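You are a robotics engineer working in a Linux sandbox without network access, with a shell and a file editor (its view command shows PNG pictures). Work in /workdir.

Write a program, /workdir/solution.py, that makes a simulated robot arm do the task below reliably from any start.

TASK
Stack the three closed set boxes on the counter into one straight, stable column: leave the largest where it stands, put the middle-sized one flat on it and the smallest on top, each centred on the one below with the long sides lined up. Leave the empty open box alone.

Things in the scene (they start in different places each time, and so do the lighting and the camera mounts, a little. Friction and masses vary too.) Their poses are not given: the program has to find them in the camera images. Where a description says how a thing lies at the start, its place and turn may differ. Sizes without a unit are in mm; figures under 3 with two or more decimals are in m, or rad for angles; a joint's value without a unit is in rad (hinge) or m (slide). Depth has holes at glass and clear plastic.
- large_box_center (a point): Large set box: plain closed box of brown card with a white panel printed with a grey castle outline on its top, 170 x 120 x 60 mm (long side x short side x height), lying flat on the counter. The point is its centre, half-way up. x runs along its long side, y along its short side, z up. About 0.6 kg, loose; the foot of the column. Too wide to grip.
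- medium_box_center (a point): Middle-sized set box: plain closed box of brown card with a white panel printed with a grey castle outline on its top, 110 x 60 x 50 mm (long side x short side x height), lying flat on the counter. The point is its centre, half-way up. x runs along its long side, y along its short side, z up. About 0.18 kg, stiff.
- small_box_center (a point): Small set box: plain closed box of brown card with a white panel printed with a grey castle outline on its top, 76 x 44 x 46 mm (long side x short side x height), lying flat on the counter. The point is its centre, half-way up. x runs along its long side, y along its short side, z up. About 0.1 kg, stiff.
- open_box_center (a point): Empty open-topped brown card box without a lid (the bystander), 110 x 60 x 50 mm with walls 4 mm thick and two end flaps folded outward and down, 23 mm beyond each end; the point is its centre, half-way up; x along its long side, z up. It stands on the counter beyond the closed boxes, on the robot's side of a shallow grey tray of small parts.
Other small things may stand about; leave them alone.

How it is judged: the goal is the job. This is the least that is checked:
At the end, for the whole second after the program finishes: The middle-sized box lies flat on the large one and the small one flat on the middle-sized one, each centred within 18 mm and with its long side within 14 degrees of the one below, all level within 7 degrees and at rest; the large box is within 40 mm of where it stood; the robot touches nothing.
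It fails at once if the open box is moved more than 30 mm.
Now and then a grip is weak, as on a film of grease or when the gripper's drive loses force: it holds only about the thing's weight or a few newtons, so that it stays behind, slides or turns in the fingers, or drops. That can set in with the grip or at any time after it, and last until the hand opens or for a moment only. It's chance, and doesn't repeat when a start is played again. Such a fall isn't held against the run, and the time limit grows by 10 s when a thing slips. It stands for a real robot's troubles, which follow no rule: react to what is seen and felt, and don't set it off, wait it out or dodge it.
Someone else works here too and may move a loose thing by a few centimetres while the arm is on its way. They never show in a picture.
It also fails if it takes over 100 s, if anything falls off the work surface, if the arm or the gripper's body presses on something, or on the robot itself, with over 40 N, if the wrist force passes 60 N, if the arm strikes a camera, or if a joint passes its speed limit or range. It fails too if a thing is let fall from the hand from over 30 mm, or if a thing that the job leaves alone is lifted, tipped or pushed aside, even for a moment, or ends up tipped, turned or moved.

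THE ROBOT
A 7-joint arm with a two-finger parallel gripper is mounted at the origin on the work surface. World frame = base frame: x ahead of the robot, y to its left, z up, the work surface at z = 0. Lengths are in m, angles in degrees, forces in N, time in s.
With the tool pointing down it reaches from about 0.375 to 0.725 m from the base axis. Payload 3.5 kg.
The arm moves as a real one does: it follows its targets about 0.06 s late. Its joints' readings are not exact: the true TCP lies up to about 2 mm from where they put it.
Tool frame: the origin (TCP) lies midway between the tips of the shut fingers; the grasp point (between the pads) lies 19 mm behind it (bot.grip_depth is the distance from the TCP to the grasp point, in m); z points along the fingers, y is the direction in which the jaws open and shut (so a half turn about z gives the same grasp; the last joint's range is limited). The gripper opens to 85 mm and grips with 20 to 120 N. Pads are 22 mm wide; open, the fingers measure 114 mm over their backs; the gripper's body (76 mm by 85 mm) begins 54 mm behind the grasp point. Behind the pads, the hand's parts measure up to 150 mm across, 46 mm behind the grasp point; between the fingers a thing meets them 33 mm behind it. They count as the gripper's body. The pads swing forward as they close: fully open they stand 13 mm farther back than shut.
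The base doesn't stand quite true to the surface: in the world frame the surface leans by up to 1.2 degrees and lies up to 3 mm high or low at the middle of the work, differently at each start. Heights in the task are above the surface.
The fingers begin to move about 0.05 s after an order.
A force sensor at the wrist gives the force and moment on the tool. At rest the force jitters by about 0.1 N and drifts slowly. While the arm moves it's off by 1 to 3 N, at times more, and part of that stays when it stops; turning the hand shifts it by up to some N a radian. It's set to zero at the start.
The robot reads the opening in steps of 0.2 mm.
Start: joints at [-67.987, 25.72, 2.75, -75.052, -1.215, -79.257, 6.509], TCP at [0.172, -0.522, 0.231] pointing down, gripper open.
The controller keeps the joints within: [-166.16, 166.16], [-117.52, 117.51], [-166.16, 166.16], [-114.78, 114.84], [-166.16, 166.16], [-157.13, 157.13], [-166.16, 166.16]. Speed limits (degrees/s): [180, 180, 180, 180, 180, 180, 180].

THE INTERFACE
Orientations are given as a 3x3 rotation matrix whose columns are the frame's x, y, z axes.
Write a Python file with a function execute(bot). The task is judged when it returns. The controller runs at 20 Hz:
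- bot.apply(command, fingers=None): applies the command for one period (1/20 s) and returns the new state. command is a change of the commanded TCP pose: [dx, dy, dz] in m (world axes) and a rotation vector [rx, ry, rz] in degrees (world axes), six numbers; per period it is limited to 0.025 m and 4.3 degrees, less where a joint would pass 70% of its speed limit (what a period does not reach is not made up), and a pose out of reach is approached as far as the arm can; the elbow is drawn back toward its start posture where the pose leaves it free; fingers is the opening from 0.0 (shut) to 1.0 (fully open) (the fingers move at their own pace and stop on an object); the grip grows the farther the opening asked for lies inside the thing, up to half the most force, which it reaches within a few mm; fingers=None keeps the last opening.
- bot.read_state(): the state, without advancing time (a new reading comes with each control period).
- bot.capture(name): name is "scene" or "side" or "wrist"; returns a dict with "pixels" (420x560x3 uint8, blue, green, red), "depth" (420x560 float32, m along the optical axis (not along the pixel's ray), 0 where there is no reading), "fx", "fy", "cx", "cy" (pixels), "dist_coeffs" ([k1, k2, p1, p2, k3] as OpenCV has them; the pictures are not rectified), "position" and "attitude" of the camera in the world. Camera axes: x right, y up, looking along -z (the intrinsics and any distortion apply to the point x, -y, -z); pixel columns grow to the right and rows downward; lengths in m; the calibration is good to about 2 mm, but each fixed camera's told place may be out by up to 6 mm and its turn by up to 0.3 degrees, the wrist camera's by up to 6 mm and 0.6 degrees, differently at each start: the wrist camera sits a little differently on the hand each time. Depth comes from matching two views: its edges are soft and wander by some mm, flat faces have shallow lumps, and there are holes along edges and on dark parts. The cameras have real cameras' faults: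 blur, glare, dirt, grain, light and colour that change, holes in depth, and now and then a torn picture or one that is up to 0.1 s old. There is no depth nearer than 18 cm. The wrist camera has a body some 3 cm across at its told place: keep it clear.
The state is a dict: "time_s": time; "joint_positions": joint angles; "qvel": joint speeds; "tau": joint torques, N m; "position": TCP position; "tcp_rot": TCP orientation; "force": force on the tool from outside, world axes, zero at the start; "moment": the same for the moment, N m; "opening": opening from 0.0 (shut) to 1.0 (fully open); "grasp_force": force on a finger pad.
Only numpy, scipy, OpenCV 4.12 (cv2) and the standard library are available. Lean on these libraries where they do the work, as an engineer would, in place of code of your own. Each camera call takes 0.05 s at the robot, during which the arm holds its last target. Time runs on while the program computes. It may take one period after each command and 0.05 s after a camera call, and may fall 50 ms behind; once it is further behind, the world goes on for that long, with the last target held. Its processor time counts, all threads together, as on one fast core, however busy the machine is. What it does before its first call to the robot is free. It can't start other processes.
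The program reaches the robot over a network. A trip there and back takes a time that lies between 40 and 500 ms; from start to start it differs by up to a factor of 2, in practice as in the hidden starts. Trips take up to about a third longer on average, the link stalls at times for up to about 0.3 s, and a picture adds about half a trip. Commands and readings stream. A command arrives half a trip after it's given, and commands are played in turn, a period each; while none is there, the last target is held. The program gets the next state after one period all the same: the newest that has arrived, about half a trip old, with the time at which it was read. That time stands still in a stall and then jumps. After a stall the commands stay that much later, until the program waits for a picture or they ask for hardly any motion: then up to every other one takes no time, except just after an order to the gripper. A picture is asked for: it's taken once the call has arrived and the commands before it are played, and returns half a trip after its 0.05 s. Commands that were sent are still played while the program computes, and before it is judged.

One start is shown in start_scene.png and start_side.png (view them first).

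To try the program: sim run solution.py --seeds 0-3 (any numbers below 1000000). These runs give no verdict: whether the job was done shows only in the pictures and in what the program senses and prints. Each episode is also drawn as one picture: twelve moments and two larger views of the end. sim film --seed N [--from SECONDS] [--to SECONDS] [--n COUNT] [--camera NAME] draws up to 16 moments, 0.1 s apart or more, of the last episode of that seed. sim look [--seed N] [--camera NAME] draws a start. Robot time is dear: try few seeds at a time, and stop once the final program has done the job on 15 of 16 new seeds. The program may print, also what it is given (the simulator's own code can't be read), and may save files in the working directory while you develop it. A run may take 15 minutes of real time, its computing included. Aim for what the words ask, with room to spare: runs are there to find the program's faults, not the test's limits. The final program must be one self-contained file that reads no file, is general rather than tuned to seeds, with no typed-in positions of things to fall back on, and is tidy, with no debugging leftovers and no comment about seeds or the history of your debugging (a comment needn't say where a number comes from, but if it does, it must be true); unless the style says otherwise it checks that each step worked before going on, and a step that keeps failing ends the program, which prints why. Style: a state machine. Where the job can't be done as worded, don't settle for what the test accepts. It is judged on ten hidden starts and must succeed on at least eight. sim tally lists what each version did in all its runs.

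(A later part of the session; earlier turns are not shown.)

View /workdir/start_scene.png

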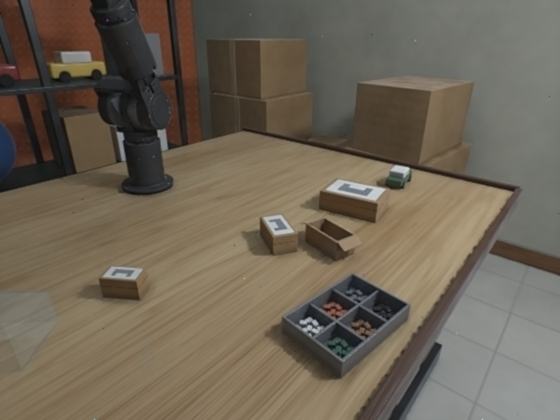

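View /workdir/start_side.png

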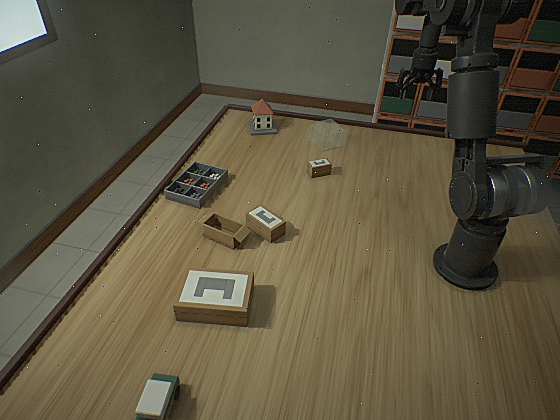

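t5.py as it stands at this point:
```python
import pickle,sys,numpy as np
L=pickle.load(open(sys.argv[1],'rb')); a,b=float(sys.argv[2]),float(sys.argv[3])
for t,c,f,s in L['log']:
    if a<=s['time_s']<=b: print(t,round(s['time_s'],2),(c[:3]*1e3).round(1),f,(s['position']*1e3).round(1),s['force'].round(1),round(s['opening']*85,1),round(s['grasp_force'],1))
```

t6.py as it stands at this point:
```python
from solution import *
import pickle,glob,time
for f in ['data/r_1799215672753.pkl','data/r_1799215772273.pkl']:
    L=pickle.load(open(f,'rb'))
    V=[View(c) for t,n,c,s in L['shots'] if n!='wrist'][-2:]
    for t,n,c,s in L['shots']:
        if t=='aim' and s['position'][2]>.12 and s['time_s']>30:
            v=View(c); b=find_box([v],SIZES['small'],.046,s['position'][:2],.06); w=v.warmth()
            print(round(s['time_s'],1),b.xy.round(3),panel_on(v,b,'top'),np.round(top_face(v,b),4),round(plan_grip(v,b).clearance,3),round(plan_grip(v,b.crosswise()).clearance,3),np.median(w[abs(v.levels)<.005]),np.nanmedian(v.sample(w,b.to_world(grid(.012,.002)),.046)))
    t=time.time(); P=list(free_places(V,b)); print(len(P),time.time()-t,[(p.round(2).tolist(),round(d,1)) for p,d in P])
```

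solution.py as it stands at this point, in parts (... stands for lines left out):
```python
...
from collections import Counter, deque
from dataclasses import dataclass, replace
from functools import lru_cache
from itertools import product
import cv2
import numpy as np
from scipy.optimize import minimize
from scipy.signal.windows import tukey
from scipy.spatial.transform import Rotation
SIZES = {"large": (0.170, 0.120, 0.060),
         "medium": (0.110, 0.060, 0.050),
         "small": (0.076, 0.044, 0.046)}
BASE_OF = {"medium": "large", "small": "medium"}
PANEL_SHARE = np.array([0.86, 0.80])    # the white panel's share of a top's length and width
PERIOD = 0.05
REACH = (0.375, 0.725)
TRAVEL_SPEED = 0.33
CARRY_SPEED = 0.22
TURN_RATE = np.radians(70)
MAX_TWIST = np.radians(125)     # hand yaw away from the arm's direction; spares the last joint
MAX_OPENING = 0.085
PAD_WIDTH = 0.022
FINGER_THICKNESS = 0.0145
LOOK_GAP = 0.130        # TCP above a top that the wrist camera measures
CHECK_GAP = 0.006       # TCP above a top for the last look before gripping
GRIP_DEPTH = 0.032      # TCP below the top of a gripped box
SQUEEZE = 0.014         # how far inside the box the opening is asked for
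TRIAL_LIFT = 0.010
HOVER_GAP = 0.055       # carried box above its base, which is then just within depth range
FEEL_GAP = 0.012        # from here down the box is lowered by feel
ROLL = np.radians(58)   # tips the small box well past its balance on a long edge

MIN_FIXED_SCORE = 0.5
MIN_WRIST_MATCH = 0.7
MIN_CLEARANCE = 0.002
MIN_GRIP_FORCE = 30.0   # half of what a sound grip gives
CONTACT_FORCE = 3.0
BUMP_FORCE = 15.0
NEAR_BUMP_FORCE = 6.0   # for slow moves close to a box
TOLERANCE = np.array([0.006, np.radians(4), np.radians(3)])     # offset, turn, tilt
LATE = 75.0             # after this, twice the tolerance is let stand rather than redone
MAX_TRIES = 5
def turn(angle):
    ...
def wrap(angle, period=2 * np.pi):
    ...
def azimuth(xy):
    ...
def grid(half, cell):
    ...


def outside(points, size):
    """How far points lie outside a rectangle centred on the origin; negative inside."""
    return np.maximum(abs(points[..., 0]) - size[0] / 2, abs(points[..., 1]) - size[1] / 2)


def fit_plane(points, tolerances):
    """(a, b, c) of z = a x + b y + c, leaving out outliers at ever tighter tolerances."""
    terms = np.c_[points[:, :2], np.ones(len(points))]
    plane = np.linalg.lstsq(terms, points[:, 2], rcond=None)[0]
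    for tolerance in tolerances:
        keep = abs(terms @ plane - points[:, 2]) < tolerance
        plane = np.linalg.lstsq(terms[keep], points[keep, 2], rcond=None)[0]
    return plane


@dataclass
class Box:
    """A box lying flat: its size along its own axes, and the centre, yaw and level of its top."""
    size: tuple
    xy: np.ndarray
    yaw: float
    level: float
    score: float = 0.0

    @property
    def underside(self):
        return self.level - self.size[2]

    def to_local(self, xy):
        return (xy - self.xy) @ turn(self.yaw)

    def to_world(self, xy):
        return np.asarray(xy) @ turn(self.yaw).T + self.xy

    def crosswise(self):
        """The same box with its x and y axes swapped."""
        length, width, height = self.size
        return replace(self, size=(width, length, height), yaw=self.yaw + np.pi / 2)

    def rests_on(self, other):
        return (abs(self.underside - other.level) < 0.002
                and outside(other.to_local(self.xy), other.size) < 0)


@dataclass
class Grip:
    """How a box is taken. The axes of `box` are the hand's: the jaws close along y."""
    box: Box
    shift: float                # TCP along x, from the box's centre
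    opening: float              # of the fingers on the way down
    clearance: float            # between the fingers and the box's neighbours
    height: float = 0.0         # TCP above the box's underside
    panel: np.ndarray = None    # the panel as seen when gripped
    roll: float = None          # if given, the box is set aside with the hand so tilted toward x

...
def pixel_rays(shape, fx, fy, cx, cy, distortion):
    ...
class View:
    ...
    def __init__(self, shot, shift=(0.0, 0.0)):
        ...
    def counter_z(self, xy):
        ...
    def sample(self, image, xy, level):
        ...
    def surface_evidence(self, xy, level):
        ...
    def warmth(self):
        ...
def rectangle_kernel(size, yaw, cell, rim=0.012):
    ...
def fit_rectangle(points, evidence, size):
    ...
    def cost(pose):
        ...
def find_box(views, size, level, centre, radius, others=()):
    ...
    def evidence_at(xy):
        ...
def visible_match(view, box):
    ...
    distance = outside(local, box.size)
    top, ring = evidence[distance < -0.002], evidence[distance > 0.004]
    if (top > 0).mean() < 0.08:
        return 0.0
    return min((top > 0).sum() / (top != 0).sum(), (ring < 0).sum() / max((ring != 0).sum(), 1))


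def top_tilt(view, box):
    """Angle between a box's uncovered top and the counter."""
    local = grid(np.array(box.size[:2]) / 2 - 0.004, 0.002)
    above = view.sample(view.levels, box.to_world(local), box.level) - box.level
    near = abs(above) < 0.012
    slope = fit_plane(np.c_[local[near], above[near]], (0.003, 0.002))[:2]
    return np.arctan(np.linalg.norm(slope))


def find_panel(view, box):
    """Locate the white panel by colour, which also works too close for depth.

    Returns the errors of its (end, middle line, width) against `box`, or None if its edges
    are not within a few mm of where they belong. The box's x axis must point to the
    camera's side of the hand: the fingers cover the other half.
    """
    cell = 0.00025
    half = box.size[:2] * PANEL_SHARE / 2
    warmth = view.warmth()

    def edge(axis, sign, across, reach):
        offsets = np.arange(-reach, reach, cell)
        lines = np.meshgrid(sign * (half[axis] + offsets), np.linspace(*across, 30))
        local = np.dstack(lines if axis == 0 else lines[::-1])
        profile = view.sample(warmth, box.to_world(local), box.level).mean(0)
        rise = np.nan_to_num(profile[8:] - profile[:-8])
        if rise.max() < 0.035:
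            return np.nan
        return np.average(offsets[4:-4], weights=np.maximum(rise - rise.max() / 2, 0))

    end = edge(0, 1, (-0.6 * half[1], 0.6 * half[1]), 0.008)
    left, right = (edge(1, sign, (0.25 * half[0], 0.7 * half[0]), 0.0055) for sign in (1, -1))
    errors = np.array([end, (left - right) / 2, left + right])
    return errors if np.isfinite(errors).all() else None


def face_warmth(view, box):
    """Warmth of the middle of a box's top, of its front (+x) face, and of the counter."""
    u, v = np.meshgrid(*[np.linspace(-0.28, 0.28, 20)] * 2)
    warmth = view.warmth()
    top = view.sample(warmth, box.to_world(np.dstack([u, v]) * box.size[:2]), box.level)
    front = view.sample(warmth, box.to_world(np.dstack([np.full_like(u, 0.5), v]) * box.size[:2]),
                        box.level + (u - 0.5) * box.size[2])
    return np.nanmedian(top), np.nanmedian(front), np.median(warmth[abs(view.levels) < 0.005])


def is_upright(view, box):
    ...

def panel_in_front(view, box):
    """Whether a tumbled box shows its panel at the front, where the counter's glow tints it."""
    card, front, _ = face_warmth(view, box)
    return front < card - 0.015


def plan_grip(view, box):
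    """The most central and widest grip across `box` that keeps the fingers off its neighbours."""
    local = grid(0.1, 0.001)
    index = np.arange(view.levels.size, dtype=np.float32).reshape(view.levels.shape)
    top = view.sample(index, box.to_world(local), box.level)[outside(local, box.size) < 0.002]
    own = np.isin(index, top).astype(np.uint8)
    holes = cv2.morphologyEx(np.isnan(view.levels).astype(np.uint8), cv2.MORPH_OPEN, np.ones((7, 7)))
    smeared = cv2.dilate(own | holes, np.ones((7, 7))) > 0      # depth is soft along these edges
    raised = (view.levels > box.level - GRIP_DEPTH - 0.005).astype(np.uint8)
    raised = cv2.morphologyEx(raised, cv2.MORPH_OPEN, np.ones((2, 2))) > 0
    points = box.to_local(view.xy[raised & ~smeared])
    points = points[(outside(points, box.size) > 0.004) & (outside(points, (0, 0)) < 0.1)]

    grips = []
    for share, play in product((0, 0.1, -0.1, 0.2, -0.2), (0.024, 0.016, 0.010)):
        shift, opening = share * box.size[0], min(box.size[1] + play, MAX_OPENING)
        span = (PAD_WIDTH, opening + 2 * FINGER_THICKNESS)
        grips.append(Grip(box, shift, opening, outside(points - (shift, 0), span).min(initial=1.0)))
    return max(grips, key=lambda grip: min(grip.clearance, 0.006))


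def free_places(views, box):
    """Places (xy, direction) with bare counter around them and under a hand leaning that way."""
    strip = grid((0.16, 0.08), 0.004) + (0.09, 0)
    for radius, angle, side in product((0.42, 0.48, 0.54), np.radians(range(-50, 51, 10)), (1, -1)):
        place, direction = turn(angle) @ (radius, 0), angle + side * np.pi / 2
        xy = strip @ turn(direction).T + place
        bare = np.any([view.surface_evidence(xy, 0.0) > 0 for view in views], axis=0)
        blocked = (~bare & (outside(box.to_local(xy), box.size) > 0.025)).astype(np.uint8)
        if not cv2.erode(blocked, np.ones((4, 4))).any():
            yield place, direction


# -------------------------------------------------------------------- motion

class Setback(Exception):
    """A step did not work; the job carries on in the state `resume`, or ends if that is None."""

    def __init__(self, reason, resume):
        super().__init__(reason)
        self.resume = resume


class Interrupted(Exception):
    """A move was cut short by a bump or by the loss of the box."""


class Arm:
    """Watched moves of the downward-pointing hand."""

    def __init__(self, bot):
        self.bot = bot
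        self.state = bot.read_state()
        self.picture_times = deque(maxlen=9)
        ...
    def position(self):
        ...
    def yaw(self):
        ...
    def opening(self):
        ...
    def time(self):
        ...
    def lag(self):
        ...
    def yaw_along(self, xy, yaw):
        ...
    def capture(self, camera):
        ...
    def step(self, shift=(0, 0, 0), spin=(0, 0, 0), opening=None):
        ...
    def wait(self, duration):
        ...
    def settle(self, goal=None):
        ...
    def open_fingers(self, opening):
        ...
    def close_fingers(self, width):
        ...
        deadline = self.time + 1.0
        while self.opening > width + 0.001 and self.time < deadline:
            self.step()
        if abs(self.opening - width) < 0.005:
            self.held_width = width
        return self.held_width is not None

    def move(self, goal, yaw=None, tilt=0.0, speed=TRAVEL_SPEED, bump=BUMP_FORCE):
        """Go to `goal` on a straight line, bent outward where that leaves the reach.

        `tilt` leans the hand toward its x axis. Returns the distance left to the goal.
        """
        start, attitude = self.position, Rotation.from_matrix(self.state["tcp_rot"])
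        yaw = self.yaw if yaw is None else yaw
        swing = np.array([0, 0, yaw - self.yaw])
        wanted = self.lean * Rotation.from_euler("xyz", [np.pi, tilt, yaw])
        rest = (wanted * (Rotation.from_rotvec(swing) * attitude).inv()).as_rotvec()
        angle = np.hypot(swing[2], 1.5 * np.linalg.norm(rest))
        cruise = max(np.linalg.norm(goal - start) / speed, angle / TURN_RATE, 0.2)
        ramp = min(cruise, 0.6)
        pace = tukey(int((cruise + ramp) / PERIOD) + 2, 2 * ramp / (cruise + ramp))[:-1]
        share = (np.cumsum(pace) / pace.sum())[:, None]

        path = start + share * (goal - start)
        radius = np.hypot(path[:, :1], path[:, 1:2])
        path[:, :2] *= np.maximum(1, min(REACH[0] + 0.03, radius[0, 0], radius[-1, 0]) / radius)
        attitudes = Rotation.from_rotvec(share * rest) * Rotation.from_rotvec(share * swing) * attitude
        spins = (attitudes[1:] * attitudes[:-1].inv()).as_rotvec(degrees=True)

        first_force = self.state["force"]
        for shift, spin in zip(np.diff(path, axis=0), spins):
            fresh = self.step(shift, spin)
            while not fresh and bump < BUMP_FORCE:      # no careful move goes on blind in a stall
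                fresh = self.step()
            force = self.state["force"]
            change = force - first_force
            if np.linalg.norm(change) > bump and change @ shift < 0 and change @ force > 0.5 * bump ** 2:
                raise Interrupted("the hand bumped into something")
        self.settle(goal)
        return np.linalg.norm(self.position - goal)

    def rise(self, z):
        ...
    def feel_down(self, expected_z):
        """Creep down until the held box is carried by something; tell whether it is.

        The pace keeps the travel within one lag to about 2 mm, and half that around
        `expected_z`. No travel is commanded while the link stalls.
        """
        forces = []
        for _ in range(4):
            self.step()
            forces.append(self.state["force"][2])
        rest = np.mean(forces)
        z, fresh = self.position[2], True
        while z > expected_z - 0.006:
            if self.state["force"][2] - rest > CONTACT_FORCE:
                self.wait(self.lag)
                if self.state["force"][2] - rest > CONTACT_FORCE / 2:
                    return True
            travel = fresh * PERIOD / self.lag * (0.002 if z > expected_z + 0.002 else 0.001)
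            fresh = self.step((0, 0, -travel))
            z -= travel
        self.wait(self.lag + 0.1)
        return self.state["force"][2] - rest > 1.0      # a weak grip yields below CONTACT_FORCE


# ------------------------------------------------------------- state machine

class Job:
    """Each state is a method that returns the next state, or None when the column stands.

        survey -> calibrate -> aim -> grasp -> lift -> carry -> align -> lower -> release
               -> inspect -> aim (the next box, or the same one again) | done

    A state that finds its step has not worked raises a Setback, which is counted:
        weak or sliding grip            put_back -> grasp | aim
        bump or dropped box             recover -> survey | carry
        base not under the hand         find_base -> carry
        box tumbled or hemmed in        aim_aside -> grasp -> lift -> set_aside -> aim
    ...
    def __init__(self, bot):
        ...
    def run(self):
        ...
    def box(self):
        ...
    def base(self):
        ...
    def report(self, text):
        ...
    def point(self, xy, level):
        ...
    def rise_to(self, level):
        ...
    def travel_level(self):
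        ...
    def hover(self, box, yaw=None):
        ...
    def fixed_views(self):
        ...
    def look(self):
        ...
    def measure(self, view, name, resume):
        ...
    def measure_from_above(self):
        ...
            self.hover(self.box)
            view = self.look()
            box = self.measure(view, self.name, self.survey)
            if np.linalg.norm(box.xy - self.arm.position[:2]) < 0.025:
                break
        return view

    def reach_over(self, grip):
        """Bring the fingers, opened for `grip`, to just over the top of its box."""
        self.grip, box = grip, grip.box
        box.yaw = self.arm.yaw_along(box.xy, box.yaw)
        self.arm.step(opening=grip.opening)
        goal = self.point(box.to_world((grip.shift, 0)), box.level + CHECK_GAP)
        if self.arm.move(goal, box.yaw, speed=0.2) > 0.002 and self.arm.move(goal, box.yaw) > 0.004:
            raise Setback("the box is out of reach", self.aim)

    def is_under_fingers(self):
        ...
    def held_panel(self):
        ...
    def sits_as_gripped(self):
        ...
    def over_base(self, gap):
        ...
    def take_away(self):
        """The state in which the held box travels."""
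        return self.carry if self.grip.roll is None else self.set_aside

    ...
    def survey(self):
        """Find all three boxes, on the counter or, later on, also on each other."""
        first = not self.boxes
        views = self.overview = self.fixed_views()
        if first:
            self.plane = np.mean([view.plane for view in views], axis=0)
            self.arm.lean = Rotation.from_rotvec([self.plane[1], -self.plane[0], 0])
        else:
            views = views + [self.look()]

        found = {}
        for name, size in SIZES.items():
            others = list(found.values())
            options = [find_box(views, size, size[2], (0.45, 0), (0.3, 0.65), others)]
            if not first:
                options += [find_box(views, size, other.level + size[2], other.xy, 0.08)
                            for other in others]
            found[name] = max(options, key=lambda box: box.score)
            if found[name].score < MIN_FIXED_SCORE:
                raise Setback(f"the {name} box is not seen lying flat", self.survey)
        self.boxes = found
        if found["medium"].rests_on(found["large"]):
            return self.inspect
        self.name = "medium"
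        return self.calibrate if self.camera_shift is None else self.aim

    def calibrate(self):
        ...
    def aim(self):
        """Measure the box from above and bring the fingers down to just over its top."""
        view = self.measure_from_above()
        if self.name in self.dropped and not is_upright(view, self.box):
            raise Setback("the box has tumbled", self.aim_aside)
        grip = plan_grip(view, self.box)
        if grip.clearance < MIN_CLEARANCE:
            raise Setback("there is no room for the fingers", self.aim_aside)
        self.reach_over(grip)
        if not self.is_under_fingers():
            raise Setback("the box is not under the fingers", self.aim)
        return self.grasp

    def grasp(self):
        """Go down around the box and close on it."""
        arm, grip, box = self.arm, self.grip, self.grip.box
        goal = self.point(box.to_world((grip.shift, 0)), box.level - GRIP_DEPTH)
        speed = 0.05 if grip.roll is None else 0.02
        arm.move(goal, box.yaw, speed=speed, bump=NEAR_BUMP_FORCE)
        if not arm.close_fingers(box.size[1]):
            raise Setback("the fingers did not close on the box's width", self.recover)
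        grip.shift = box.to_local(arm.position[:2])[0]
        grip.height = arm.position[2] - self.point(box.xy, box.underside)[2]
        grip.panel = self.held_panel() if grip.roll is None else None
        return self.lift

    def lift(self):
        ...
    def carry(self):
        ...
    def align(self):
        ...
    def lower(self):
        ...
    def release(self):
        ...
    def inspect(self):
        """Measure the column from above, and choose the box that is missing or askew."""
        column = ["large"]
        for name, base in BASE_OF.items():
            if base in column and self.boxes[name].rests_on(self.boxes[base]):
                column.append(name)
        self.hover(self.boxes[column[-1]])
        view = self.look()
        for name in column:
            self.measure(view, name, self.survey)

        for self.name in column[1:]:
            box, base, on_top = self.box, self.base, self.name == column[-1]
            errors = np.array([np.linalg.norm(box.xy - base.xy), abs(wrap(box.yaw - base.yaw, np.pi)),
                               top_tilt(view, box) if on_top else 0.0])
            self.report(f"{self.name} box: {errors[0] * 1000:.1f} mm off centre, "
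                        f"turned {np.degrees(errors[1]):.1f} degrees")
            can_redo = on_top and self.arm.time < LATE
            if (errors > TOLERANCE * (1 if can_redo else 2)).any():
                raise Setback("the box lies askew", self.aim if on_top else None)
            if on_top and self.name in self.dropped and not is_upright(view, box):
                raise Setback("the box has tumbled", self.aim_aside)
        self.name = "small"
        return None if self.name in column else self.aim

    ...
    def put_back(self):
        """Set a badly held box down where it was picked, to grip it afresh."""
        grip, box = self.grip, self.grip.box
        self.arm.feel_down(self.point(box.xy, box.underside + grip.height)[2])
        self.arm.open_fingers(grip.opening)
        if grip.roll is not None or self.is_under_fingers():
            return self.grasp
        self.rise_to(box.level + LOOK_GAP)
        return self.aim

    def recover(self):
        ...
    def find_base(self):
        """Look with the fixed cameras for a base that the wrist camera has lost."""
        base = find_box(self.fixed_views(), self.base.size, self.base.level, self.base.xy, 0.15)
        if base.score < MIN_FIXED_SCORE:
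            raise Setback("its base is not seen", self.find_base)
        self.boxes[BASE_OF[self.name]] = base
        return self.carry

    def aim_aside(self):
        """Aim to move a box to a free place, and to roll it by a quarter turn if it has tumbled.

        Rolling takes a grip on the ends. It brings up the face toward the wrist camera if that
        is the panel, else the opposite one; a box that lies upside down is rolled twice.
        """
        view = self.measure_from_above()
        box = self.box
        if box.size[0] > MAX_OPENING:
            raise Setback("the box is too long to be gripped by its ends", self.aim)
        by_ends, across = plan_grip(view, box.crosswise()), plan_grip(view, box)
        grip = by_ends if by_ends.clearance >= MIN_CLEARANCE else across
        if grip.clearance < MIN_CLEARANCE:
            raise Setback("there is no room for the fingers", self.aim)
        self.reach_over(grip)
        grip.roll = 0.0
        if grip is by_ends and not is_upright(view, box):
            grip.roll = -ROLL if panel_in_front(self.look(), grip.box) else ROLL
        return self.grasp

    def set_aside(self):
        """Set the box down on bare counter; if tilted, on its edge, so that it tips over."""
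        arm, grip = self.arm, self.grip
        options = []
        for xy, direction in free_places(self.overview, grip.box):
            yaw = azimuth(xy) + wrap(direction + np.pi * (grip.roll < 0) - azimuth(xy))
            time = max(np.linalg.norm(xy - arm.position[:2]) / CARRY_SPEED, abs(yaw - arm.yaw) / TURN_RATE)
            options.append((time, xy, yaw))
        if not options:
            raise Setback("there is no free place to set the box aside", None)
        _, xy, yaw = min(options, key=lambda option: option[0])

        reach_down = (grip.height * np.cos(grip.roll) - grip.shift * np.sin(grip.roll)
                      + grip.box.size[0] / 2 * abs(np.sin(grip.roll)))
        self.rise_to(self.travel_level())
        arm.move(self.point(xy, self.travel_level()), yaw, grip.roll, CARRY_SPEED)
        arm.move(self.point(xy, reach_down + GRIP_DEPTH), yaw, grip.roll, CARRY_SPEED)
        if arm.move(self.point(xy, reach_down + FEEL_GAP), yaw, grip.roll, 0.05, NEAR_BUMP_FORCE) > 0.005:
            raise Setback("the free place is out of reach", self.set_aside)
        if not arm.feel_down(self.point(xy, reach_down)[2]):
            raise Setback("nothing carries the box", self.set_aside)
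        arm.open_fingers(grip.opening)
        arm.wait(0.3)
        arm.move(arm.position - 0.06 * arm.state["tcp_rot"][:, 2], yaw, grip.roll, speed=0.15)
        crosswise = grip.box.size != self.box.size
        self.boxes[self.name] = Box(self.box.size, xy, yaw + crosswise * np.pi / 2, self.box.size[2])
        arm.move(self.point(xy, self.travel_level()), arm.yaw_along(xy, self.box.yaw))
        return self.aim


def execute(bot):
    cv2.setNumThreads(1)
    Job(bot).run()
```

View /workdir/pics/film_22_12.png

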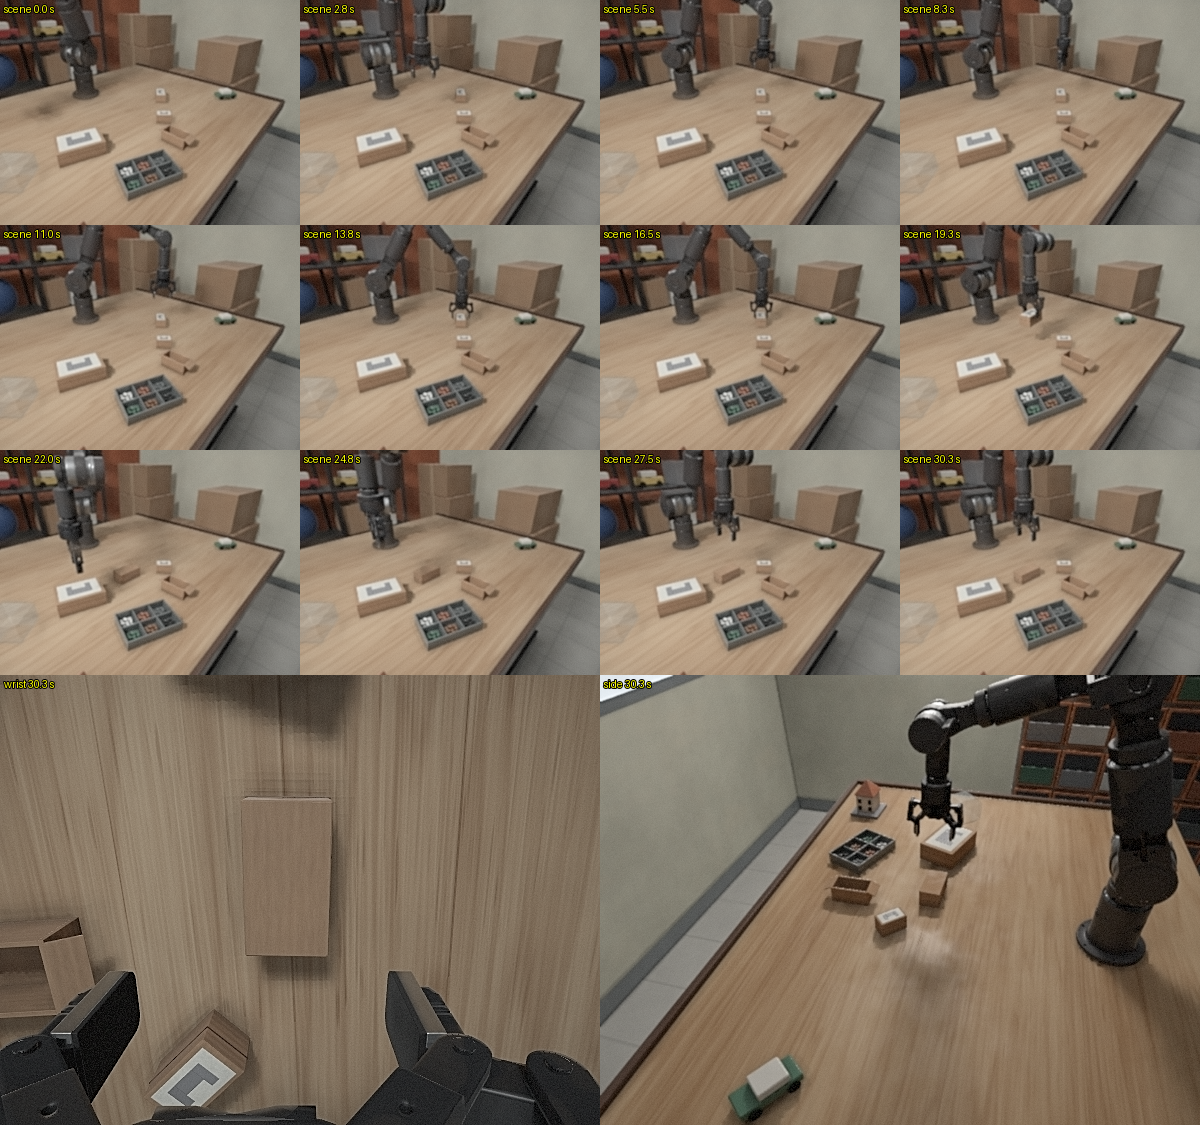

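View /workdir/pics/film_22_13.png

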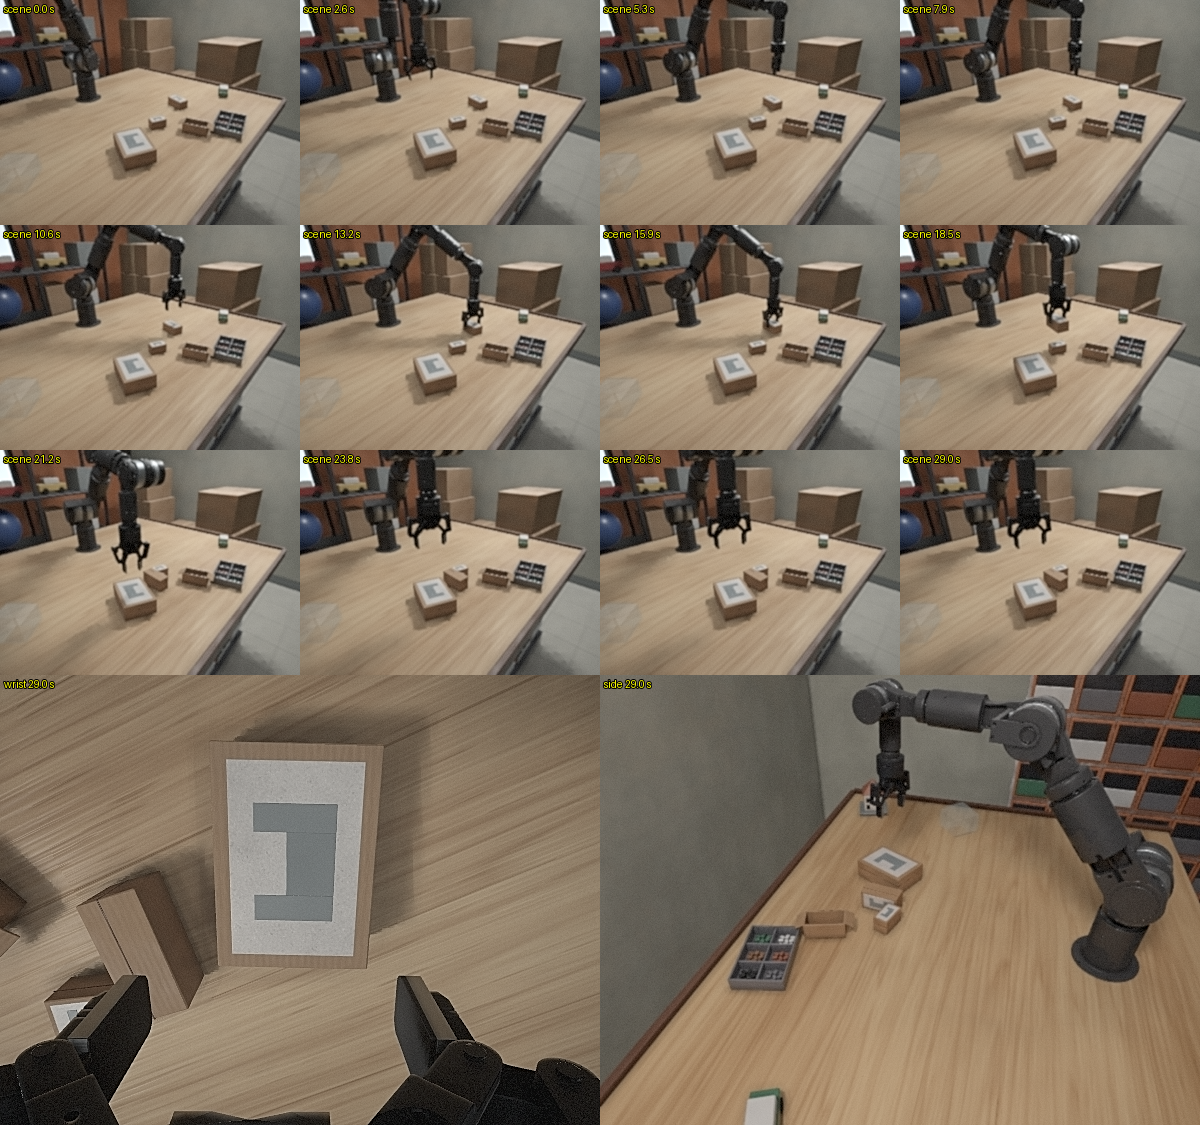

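```bash
cd /workdir; cp solution.py old.py; python - <<'E'
s=open('solution.py').read()
def rep(a,b):
    global s
    assert s.count(a)==1,a
    s=s.replace(a,b)
def block(a,b,new):
    global s
    i=s.index(a); j=s.index(b,i); s=s[:i]+new+s[j:]
rep("ROLL = np.radians(58)   # tips the small box well past its balance on a long edge\n","OVERTIP = np.radians(12)    # how far past its balance on an edge a box is rolled\n")
rep("    roll: float = None          # if given, the box is set aside with the hand so tilted toward x\n",
"""    aside: bool = False         # bound for a free place on the counter, not for the column
    roll: float = 0.0           # tilt of the hand when it lets go there
    heading: float = 0.0        # direction of that tilt, from the x axis
""")
rep('''def fit_plane(''','''def on_side(size):
    length, width, height = size
    return length, height, width


def fit_plane(''')
rep('"""A box lying flat: its size','"""A box lying on a face: its size')
block("def top_tilt","def find_panel",'''def top_face(view, box):
    """Tilt of a box's uncovered top against the counter, and its height above `box.level`."""
    local = grid(np.array(box.size[:2]) / 2 - 0.004, 0.002)
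    above = view.sample(view.levels, box.to_world(local), box.level) - box.level
    near = abs(above) < 0.012
    a, b, c = fit_plane(np.c_[local[near], above[near]], (0.003, 0.002))
    return np.arctan(np.hypot(a, b)), c


''')
block("def face_warmth","def plan_grip",'''def shows_panel(view, box):
    """Whether the face of a box that is up is less brown than the counter."""
    warmth = view.warmth()
    top = view.sample(warmth, box.to_world(grid(0.28 * np.array(box.size[:2]), 0.002)), box.level)
    return np.nanmedian(top) < np.median(warmth[abs(view.levels) < 0.005]) - 0.06


def lid_direction(view, box):
    """Which way the lid of a box on its side faces: the lid's dark seam is nearer that edge."""
    local = grid((0.4 * box.size[0], 0.3 * box.size[1]), 0.0005)
    grey = view.pixels.mean(-1, dtype=np.float32)
    profile = np.nanmean(view.sample(grey, box.to_world(local), box.level), axis=1)
    seam = cv2.morphologyEx(profile, cv2.MORPH_BLACKHAT, np.ones((11, 1))).argmax()
    return box.yaw + np.copysign(np.pi / 2, local[seam, 0, 1])


''')
rep("def move(self, goal, yaw=None, tilt=0.0,","def move(self, goal, yaw=None, tilt=(0, 0, 0),")
rep("`tilt` leans the hand toward its x axis. Returns the distance left to the goal.","`tilt` is a rotation vector in axes turned by `yaw`. Returns the distance left to go.")
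rep('''self.lean * Rotation.from_euler("xyz", [np.pi, tilt, yaw])''','''(self.lean * Rotation.from_euler("z", yaw) * Rotation.from_rotvec(tilt)
                  * Rotation.from_euler("x", np.pi))''')
rep("return self.carry if self.grip.roll is None else self.set_aside","return self.set_aside if self.grip.aside else self.carry")
rep("        box tumbled or hemmed in        aim_aside","        box on its side or hemmed in    aim_aside")
rep('''    def reach_over(''','''    def lies_on_side(self, view):
        """Tell from its height whether a dropped box is on its side, and record how it lies."""
        if self.name not in self.dropped:
            return False
        box, flat = self.box, SIZES[self.name]
        height = box.size[2] + top_face(view, box)[1]
        size = min((flat, on_side(flat)), key=lambda size: abs(size[2] - height))
        self.boxes[self.name] = replace(box, size=size, level=box.underside + size[2])
        return size != flat

    def reach_over(''')
block("        for name, size in SIZES.items():\n            others","            found[name] = max",'''        for name, flat in SIZES.items():
            others, options = list(found.values()), []
            for size in (flat, on_side(flat)) if name in self.dropped else (flat,):
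                options.append(find_box(views, size, size[2], (0.45, 0), (0.3, 0.65), others))
                if not first:
                    options += [find_box(views, size, other.level + size[2], other.xy, 0.08)
                                for other in others]
''')
rep("box is not seen lying flat","box is not seen lying on a long face")
rep('''        if self.name in self.dropped and not is_upright(view, self.box):
            raise Setback("the box has tumbled", self.aim_aside)
''','''        if self.lies_on_side(view):
            raise Setback("the box lies on its side", self.aim_aside)
''')
rep('''        if not self.is_under_fingers():
            raise Setback("the box is not under''','''        if self.name in self.dropped and not shows_panel(view, self.box):
            self.report(f"the {self.name} box landed upside down and is stacked that way")
        elif not self.is_under_fingers():
            raise Setback("the box is not under''')
rep("speed = 0.05 if grip.roll is None else 0.02","speed = 0.02 if grip.aside else 0.05")
rep("self.held_panel() if grip.roll is None else None","None if grip.aside else self.held_panel()")
rep("top_tilt(view, box) if","top_face(view, box)[0] if")
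rep('''            if on_top and self.name in self.dropped and not is_upright(view, box):
                raise Setback("the box has tumbled", self.aim_aside)
''','''            if on_top and self.lies_on_side(view):
                raise Setback("the box lies on its side", self.aim_aside)
''')
rep("if grip.roll is not None or self.is","if grip.aside or self.is")
block("    def aim_aside","\n\ndef execute",'''    def aim_aside(self):
        """Aim to move a box to a free place and, if it is on its side, to roll it lid up.

        The small box is too low to be rolled with a finger under it, so that takes its ends.
        """
        view = self.measure_from_above()
        box, fits_lengthwise = self.box, self.box.size[0] < MAX_OPENING
        grips = [plan_grip(view, box.crosswise())] if fits_lengthwise else []
        grips = [grip for grip in grips + [plan_grip(view, box)] if grip.clearance >= MIN_CLEARANCE]
        if not grips:
            raise Setback("there is no room for the fingers", self.aim)
        grip = grips[0]
        self.reach_over(grip)
        grip.aside = True
        if box.size != SIZES[self.name] and (grip.box.size != box.size or not fits_lengthwise):
            grip.roll = np.arctan2(box.size[1], box.size[2]) + OVERTIP
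            grip.heading = lid_direction(view, box) + np.pi - grip.box.yaw
        return self.grasp

    def nearest_free_place(self):
        """The free place that the held box gets to soonest, and the hand's yaw there."""
        options = []
        for xy, direction in free_places(self.overview, self.box):
            twist = wrap(direction - self.grip.heading - azimuth(xy))
            if abs(twist) < MAX_TWIST:
                yaw = azimuth(xy) + twist
                distance = np.linalg.norm(xy - self.arm.position[:2])
                options.append((max(distance / CARRY_SPEED, abs(yaw - self.arm.yaw) / TURN_RATE), xy, yaw))
        if not options:
            raise Setback("there is no free place to set the box aside", None)
        return min(options, key=lambda option: option[0])[1:]

    def set_aside(self):
        """Set the box down on bare counter; if rolled, on its edge, so that it tips over."""
        arm, grip = self.arm, self.grip
        xy, yaw = self.nearest_free_place()
        toward = turn(grip.heading)[:, 0]
        tilt = grip.roll * np.array([-toward[1], toward[0], 0])
        to_edge = abs(toward) @ grip.box.size[:2] / 2 - grip.shift * toward[0]
        down = grip.height * np.cos(grip.roll) + to_edge * np.sin(grip.roll)    # TCP level at contact

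        self.rise_to(self.travel_level())
        arm.move(self.point(xy, self.travel_level()), yaw, tilt, CARRY_SPEED)
        arm.move(self.point(xy, down + GRIP_DEPTH), yaw, tilt, CARRY_SPEED)
        if arm.move(self.point(xy, down + FEEL_GAP), yaw, tilt, 0.05, NEAR_BUMP_FORCE) > 0.005:
            raise Setback("the free place is out of reach", self.set_aside)
        if not arm.feel_down(self.point(xy, down)[2]):
            raise Setback("nothing carries the box", self.set_aside)
        arm.open_fingers(grip.box.size[1] + 0.008)
        arm.wait(0.3)
        arm.move(arm.position - 0.06 * arm.state["tcp_rot"][:, 2], yaw, tilt, speed=0.1)

        size = SIZES[self.name] if grip.roll else self.box.size
        long_side = yaw + (np.pi / 2 if grip.box.size != self.box.size else 0)
        self.boxes[self.name] = Box(size, xy, long_side, size[2])
        arm.move(self.point(xy, self.travel_level()), arm.yaw_along(xy, long_side))
        return self.aim
''')
open('solution.py','w').write(s)
E
python - <<'E'
from solution import *
import pickle,glob
for f,name,t0 in [('data/r_1799216546001.pkl','small',50),('data/r_1799215672753.pkl','small',45),('data/r_1799216891165.pkl','medium',20)]:
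  L=pickle.load(open(f,'rb'))
  for t,n,c,s in L['shots']:
    if n=='wrist' and t in('aim_aside','aim','survey') and s['position'][2]>.12 and s['time_s']>t0:
        v=View(c); sz=on_side(SIZES[name]); b=find_box([v],sz,sz[2],s['position'][:2],.06 if name=='small' else .2)
        print(t,round(s['time_s'],1),round(b.score,2),'h',round(top_face(v,b)[1],4),'lid rel hand',np.degrees(wrap(lid_direction(v,b)-azimuth(s['tcp_rot'][:,0]))).round(),shows_panel(v,b), round(plan_grip(v,b).clearance,3))
E
mk(){ (cat solution.py devtail.py inject.py; echo "WHICH='$1';DIST=$2") > $3; }
mk medium 0.17 d4.py; sim run d4.py --seeds 12,13
```

```text
survey 50.7 0.21 h 0.0 lid rel hand -175.0 True 0.003
aim 54.1 0.88 h 0.0 lid rel hand 89.0 False 1.0
aim_aside 54.3 0.88 h 0.0 lid rel hand 89.0 False 1.0
aim 70.2 0.87 h 0.0 lid rel hand 89.0 False 1.0
aim_aside 70.5 0.86 h 0.0 lid rel hand 90.0 False 1.0
aim 92.1 0.88 h 0.002 lid rel hand 90.0 False 1.0
aim 93.3 0.88 h 0.002 lid rel hand 90.0 False 1.0
aim_aside 93.6 0.88 h 0.002 lid rel hand 89.0 False 1.0
aim 115.5 0.91 h -0.0 lid rel hand -91.0 False 1.0
aim_aside 116.7 0.87 h 0.0 lid rel hand -90.0 False 0.079
aim 49.2 0.9 h 0.0 lid rel hand 102.0 False 1.0
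aim 52.8 0.91 h 0.0 lid rel hand 89.0 False 1.0
aim 56.4 0.89 h -0.0 lid rel hand 89.0 False 1.0
aim 59.9 0.9 h 0.0 lid rel hand 90.0 False 1.0
survey 23.9 0.7 h -0.0002 lid rel hand 108.0 False 0.01
survey 24.8 0.71 h -0.0002 lid rel hand 108.0 False 0.01
survey 25.6 0.71 h -0.0002 lid rel hand 108.0 False 0.011
survey 26.5 0.72 h -0.0002 lid rel hand 108.0 False 0.009
survey 27.4 0.71 h -0.0002 lid rel hand 108.0 False 0.009
seed 12: ran (74.23 s, 1.12 s of it while the program computed)
  peaks (forces smoothed over 0.04 s; joint_speed as a share of its limit): {'wrist_N': 21.33, 'joint_speed': 0.39}
  printed:
      3.0 s  calibrate (medium box): the hand bumped into something
    forced drop 23.575 [ 0.45299153 -0.15898364  0.14306396]
     24.2 s  carry (medium box): the box slipped out of the fingers
     31.6 s  the medium box landed upside down and is stacked that way
     39.9 s  the medium box may have slid in the fingers: lowering it by feel
     50.0 s  medium box: 2.0 mm off centre, turned 0.3 degrees
     72.7 s  medium box: 2.3 mm off centre, turned 0.5 degrees
     72.7 s  small box: 0.9 mm off centre, turned 1.7 degrees
     72.7 s  the column stands
    data/r_1799217122368.pkl lag 0.29 shift [-0.00425197 -0.00061708]
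    survey@0.0 calibrate@0.5 recover@3.0 survey@5.4 calibrate@6.3 aim@13.7 grasp@15.8 lift@18.7 carry@19.8 recover@24.2 survey@26.7 aim@27.6 grasp@31.6 lift@34.6 carry@35.5 align@38.7 lower@39.1 release@47.6 inspect@49.7 aim@50.0 grasp@55.5 lift@58.4 carry@59.5 align@64.0 lower@64.4 release@70.1 inspect@72.5
    PLAN 1000,0,84 ai:-0.9,-0.8,0.8 gr:-1.1,-1.1,0.6 li:-1.1,-1.2,0.4 PLAN 75,0,84 gr:None PLAN 1000,0,68 ai:0.1,-0.4,1.2 gr:0.1,-0.2,1.0 li:0.3,-0.3,0.8 lo:0.8,-0.3,1.1 lo:0.8,-0.4,1.1
seed 13: ran (86.87 s, 0.88 s of it while the program computed)
  peaks (forces smoothed over 0.04 s; joint_speed as a share of its limit): {'wrist_N': 18.25, 'joint_speed': 0.41}; upsets: ['medium_box was moved 32 mm at 3.1 s']
  printed:
    forced drop 18.85 [ 0.57977443 -0.03069015  0.13811419]
     19.4 s  carry (medium box): the box slipped out of the fingers
     25.8 s  aim (medium box): the box lies on its side
     63.9 s  medium box: 1.6 mm off centre, turned 0.4 degrees
     85.3 s  medium box: 2.5 mm off centre, turned 0.2 degrees
     85.3 s  small box: 0.7 mm off centre, turned 1.2 degrees
     85.3 s  the column stands
    data/r_1799217139476.pkl lag 0.26 shift [-0.00256243  0.00422559]
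    survey@0.0 calibrate@0.3 aim@9.8 grasp@11.9 lift@14.8 carry@15.8 recover@19.4 survey@23.0 aim@23.9 aim_aside@25.8 grasp@27.6 lift@31.3 set_aside@32.1 aim@45.4 grasp@49.2 lift@52.2 carry@53.2 align@56.5 lower@56.8 release@61.6 inspect@63.7 aim@63.9 grasp@69.0 lift@71.8 carry@72.8 align@77.3 lower@77.5 release@82.8 inspect@85.0
    PLAN 1000,0,84 ai:0.1,1.1,0.9 gr:0.4,0.7,0.8 li:0.2,0.6,0.7 PLAN 9,0,74 PLAN 65,0,84 ai:-0.7,1.1,0.9 gr:-0.0,0.8,0.8 li:-0.6,0.7,0.9 lo:-1.5,0.8,0.8 lo:-1.5,0.8,0.9 PLAN 34,0,68 ai:-0.8,1.0,1.2 gr:-0.9,0.5,1.0 li:-0.9,0.6,1.0 lo:-0.5,0.9,1.2 lo:-0.3,0.9,1.0
seed 12 drawn, picture: /workdir/pics/film_24_12.png
seed 13 drawn, picture: /workdir/pics/film_24_13.png
2 run
```

```bash
cd /workdir; python t5.py data/r_1799217122368.pkl 2.2 3.4; python - <<'E'
import pickle,glob,numpy as np
for f in sorted(glob.glob('data/r_*.pkl'))[8:]:
    L=pickle.load(open(f,'rb')); F=np.array([l[3]['force'] for l in L['log']]); n=np.linalg.norm(F,axis=1)
    k=np.argsort(-n)[:4]; print(f[-10:],[(L['log'][i][0],round(L['log'][i][3]['time_s'],2),round(n[i])) for i in k])
E
sim film --seed 13 --from 31 --to 46 --n 16 --camera scene
```

View /workdir/pics/film_24_13.png

```text
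calibrate 2.22 [ 9.6 18.4 -1.1] None [ 311.9 -255.4  209.5] [ 0.8 -0.2 -0.9] 85.1 0.0
calibrate 2.26 [ 8.8 19.2 -1.1] None [ 321.4 -243.2  208.5] [ 0.1  0.2 -0.5] 85.1 0.0
calibrate 2.31 [ 7.9 20.  -1.1] None [ 332.5 -227.5  207.4] [-0.4 -2.  -0.7] 85.1 0.0
calibrate 2.37 [ 6.9 20.6 -1.1] None [ 345.  -207.9  206.1] [ 0.4 -1.7 -1.4] 85.1 0.0
calibrate 2.42 [ 5.8 21.  -1.1] None [ 355.  -190.   204.9] [ 0.6 -1.8 -1.6] 85.1 0.0
calibrate 2.47 [ 4.7 21.2 -1.1] None [ 364.3 -171.2  203.8] [ 0.3 -1.3 -0.3] 85.1 0.0
calibrate 2.52 [ 3.5 21.3 -1.1] None [ 372.8 -151.6  202.6] [ 0.6 -2.2  0.7] 85.1 0.0
calibrate 2.54 [ 2.3 21.2 -1.1] None [ 376.7 -141.5  202. ] [ 0.6 -0.6  0.2] 85.1 0.0
calibrate 2.58 [ 1.2 20.9 -1.1] None [ 382.6 -124.4  201.1] [ 0.8 -0.5  0.5] 85.1 0.0
calibrate 2.66 [ 0.1 20.4 -1.1] None [391.3 -92.7 199.4] [ 0.3  0.6 -0.1] 85.1 0.0
calibrate 2.7 [-0.9 19.8 -1.1] None [395.1 -74.9 198.4] [ 0.1  0.9 -1.4] 85.1 0.0
calibrate 2.7 [-1.7 19.1 -1.1] None [395.1 -74.9 198.4] [ 0.1  0.9 -1.4] 85.1 0.0
calibrate 2.7 [-2.5 18.3 -1.1] None [395.1 -74.9 198.4] [ 0.1  0.9 -1.4] 85.1 0.0
calibrate 2.7 [-3.2 17.5 -1.1] None [395.1 -74.9 198.4] [ 0.1  0.9 -1.4] 85.1 0.0
calibrate 2.92 [-3.8 16.6 -1.1] None [402.3   7.8 194.5] [0.4 3.1 0.2] 85.1 0.0
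calibrate 2.96 [-4.3 15.7 -1.1] None [402.1   8.3 194.3] [-0.2 -0.2 -0.3] 85.1 0.0
calibrate 3.02 [-4.7 14.8 -1.1] None [400.3   8.8 194. ] [ -1.7 -15.5   2.3] 85.1 0.0
recover 3.07 [0. 0. 0.] None [399.1  28.1 192.4] [-1.   1.2 -0.7] 85.1 0.0
recover 3.12 [0. 0. 0.] None [398.4  48.9 191. ] [-0.4 -0.4 -0.6] 85.1 0.0
recover 3.17 [0. 0. 0.] None [395.9  68.8 189.9] [-0.  -0.7 -0.3] 85.1 0.0
recover 3.21 [0. 0. 0.] None [392.8  84.5 189. ] [-0.4 -1.  -0.1] 85.1 0.0
recover 3.27 [0. 0. 0.] None [388.2 103.8 187.7] [ 0.8 -0.6 -1.1] 85.1 0.0
recover 3.32 [0. 0. 0.] None [383.7 119.  186.8] [ 0.2  1.3 -0.3] 85.1 0.0
recover 3.34 [0. 0. 0.] None [381.9 125.2 186.5] [-1.4  5.4 -0.5] 85.1 0.0
recover 3.38 [0. 0. 0.] None [380.5 129.2 186.5] [-0.3  1.7 -0.6] 85.1 0.0
505201.pkl [('grasp', 51.76, 13), ('release', 25.79, 12), ('release', 25.75, 11), ('release', 25.71, 11)]
546001.pkl [('grasp', 99.77, 15), ('grasp', 76.77, 14), ('grasp', 99.72, 12), ('grasp', 99.65, 11)]
736175.pkl [('release', 77.35, 13), ('release', 77.3, 13), ('release', 77.23, 13), ('grasp', 33.95, 13)]
834026.pkl [('release', 50.04, 11), ('release', 49.99, 11), ('release', 49.93, 11), ('release', 49.89, 11)]
890592.pkl [('grasp', 14.44, 18), ('grasp', 14.56, 17), ('grasp', 14.62, 16), ('grasp', 14.67, 15)]
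891165.pkl [('grasp', 14.18, 20), ('lift', 14.73, 18), ('lift', 14.68, 18), ('grasp', 14.22, 17)]
122368.pkl [('grasp', 18.16, 25), ('lift', 18.76, 21), ('lift', 18.93, 21), ('lift', 18.84, 21)]
139476.pkl [('grasp', 14.28, 20), ('grasp', 14.37, 18), ('grasp', 14.42, 18), ('lift', 14.83, 17)]
picture: /workdir/pics/part_3_13.png
```

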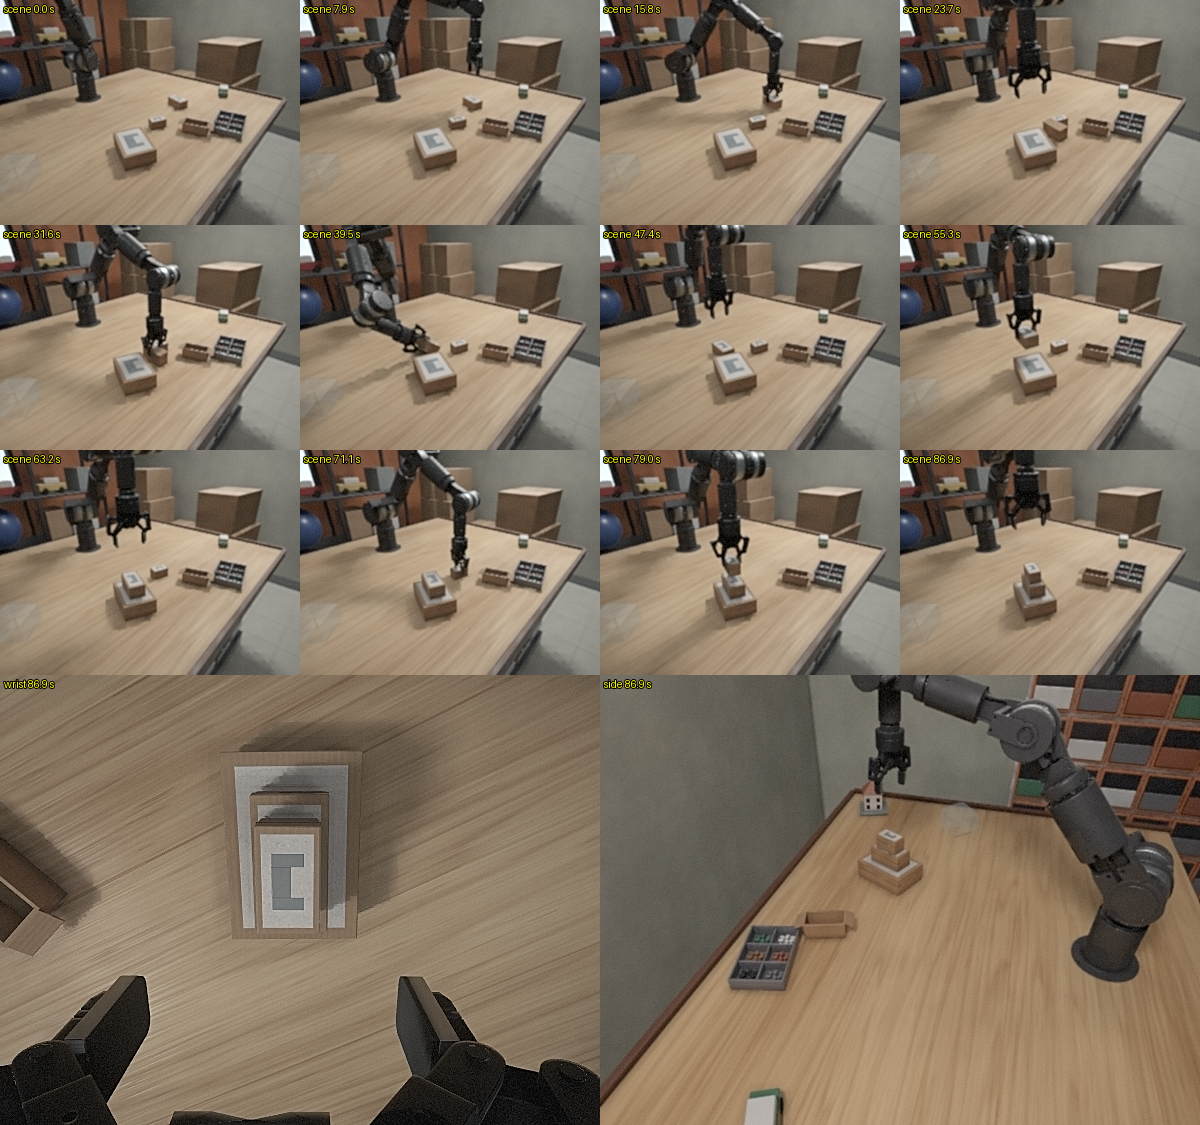

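```bash
cd /workdir; python - <<'E'
s=open('solution.py').read()
def rep(a,b):
    global s
    assert s.count(a)==1,a
    s=s.replace(a,b)
rep('''        first_force = self.state["force"]
''','''        first_force, resisted = self.state["force"], 0
''')
rep('''            force = self.state["force"]
            change = force - first_force
            if np.linalg.norm(change) > bump and change @ shift < 0 and change @ force > 0.5 * bump ** 2:
                raise Interrupted("the hand bumped into something")
''','''            if fresh:
                force = self.state["force"]
                change = force - first_force
                grown = min(np.linalg.norm(change), np.linalg.norm(force) + bump / 2) > bump
                resisted = resisted + 1 if grown and change @ shift < 0 else 0
            if resisted >= 2:                           # one reading may be the jerk after a stall
                raise Interrupted("the hand bumped into something")
''')
rep("grown = min(np.linalg.norm(change), np.linalg.norm(force) + bump / 2) > bump","grown = np.linalg.norm(change) > bump and change @ force > bump ** 2 / 2")
rep('''        for self.name in column[1:]:
            box, base, on_top = self.box, self.base, self.name == column[-1]
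''','''        for name in column[1:]:
            self.name = name
            box, base, on_top = self.box, self.base, name == column[-1]
''')
rep('''self.report(f"{self.name} box: {errors''','''self.report(f"{name} box: {errors''')
rep('''        return None if self.name in column else self.aim''','''        return None if "small" in column else self.aim''')
rep('''    """Watched moves of the downward-pointing hand."""''','''    """Moves of the hand, watched for bumps and for the loss of a held box."""''')
open('solution.py','w').write(s)
E
awk 'length>108' solution.py; python -m pyflakes solution.py 2>/dev/null; sim run solution.py --seeds 100-107
```

```text
seed 100: ran (53.73 s, 0.42 s of it while the program computed)
  peaks (forces smoothed over 0.04 s; joint_speed as a share of its limit): {'wrist_N': 20.94, 'joint_speed': 0.4}
  printed:
     28.2 s  medium box: 2.5 mm off centre, turned 0.6 degrees
     52.3 s  medium box: 3.1 mm off centre, turned 0.5 degrees
     52.3 s  small box: 1.4 mm off centre, turned 2.6 degrees
     52.3 s  the column stands
seed 101: ran (56.93 s, 0.56 s of it while the program computed)
  peaks (forces smoothed over 0.04 s; joint_speed as a share of its limit): {'wrist_N': 21.06, 'joint_speed': 0.38}
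  printed:
     32.7 s  medium box: 0.7 mm off centre, turned 0.4 degrees
     55.5 s  medium box: 1.2 mm off centre, turned 0.1 degrees
     55.5 s  small box: 2.1 mm off centre, turned 0.4 degrees
     55.5 s  the column stands
seed 102: ran (50.53 s, 0.42 s of it while the program computed)
  peaks (forces smoothed over 0.04 s; joint_speed as a share of its limit): {'wrist_N': 15.26, 'joint_speed': 0.38}; upsets: ['medium_box was moved 26 mm at 2.5 s']
  printed:
     29.2 s  medium box: 0.5 mm off centre, turned 0.2 degrees
     49.1 s  medium box: 0.6 mm off centre, turned 0.1 degrees
     49.1 s  small box: 1.5 mm off centre, turned 0.6 degrees
     49.1 s  the column stands
seed 103: ran (65.67 s, 0.42 s of it while the program computed)
  peaks (forces smoothed over 0.04 s; joint_speed as a share of its limit): {'wrist_N': 21.6, 'joint_speed': 0.37}; upsets: ['medium_box was moved 18 mm at 2.8 s']
  printed:
     30.0 s  medium box: 0.9 mm off centre, turned 0.0 degrees
     40.8 s  lift (small box): the box slides in the fingers
     64.2 s  medium box: 0.6 mm off centre, turned 0.3 degrees
     64.2 s  small box: 1.1 mm off centre, turned 0.9 degrees
     64.2 s  the column stands
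seed 104: ran (47.09 s, 0.38 s of it while the program computed)
  peaks (forces smoothed over 0.04 s; joint_speed as a share of its limit): {'wrist_N': 13.8, 'joint_speed': 0.44}
  printed:
     25.4 s  medium box: 1.1 mm off centre, turned 0.1 degrees
     45.7 s  medium box: 1.8 mm off centre, turned 0.0 degrees
     45.7 s  small box: 1.1 mm off centre, turned 0.0 degrees
     45.7 s  the column stands
seed 105: ran (59.68 s, 0.39 s of it while the program computed)
  peaks (forces smoothed over 0.04 s; joint_speed as a share of its limit): {'wrist_N': 11.96, 'joint_speed': 0.39}; upsets: ['medium_box was moved 29 mm at 3.2 s']
  printed:
     17.1 s  lift (medium box): the box slides in the fingers
     36.4 s  medium box: 0.8 mm off centre, turned 0.0 degrees
     58.2 s  medium box: 1.0 mm off centre, turned 0.3 degrees
     58.2 s  small box: 1.0 mm off centre, turned 0.2 degrees
     58.2 s  the column stands
seed 106: ran (52.92 s, 0.38 s of it while the program computed)
  peaks (forces smoothed over 0.04 s; joint_speed as a share of its limit): {'wrist_N': 13.31, 'joint_speed': 0.38}
  printed:
     28.8 s  medium box: 1.2 mm off centre, turned 0.1 degrees
     51.5 s  medium box: 1.0 mm off centre, turned 0.0 degrees
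     51.5 s  small box: 0.9 mm off centre, turned 0.1 degrees
     51.5 s  the column stands
seed 107: ran (51.53 s, 0.34 s of it while the program computed)
  peaks (forces smoothed over 0.04 s; joint_speed as a share of its limit): {'wrist_N': 13.02, 'joint_speed': 0.38}
  printed:
     29.5 s  medium box: 1.2 mm off centre, turned 0.6 degrees
     50.1 s  medium box: 1.8 mm off centre, turned 0.3 degrees
     50.1 s  small box: 0.8 mm off centre, turned 0.2 degrees
     50.1 s  the column stands
seed 100 drawn, picture: /workdir/pics/film_32_100.png
seed 101 drawn, picture: /workdir/pics/film_32_101.png
seed 102 drawn, picture: /workdir/pics/film_32_102.png
seed 103 drawn, picture: /workdir/pics/film_32_103.png
seed 104 drawn, picture: /workdir/pics/film_32_104.png
seed 105 drawn, picture: /workdir/pics/film_32_105.png
seed 106 drawn, picture: /workdir/pics/film_32_106.png
seed 107 drawn, picture: /workdir/pics/film_32_107.png
8 run
```

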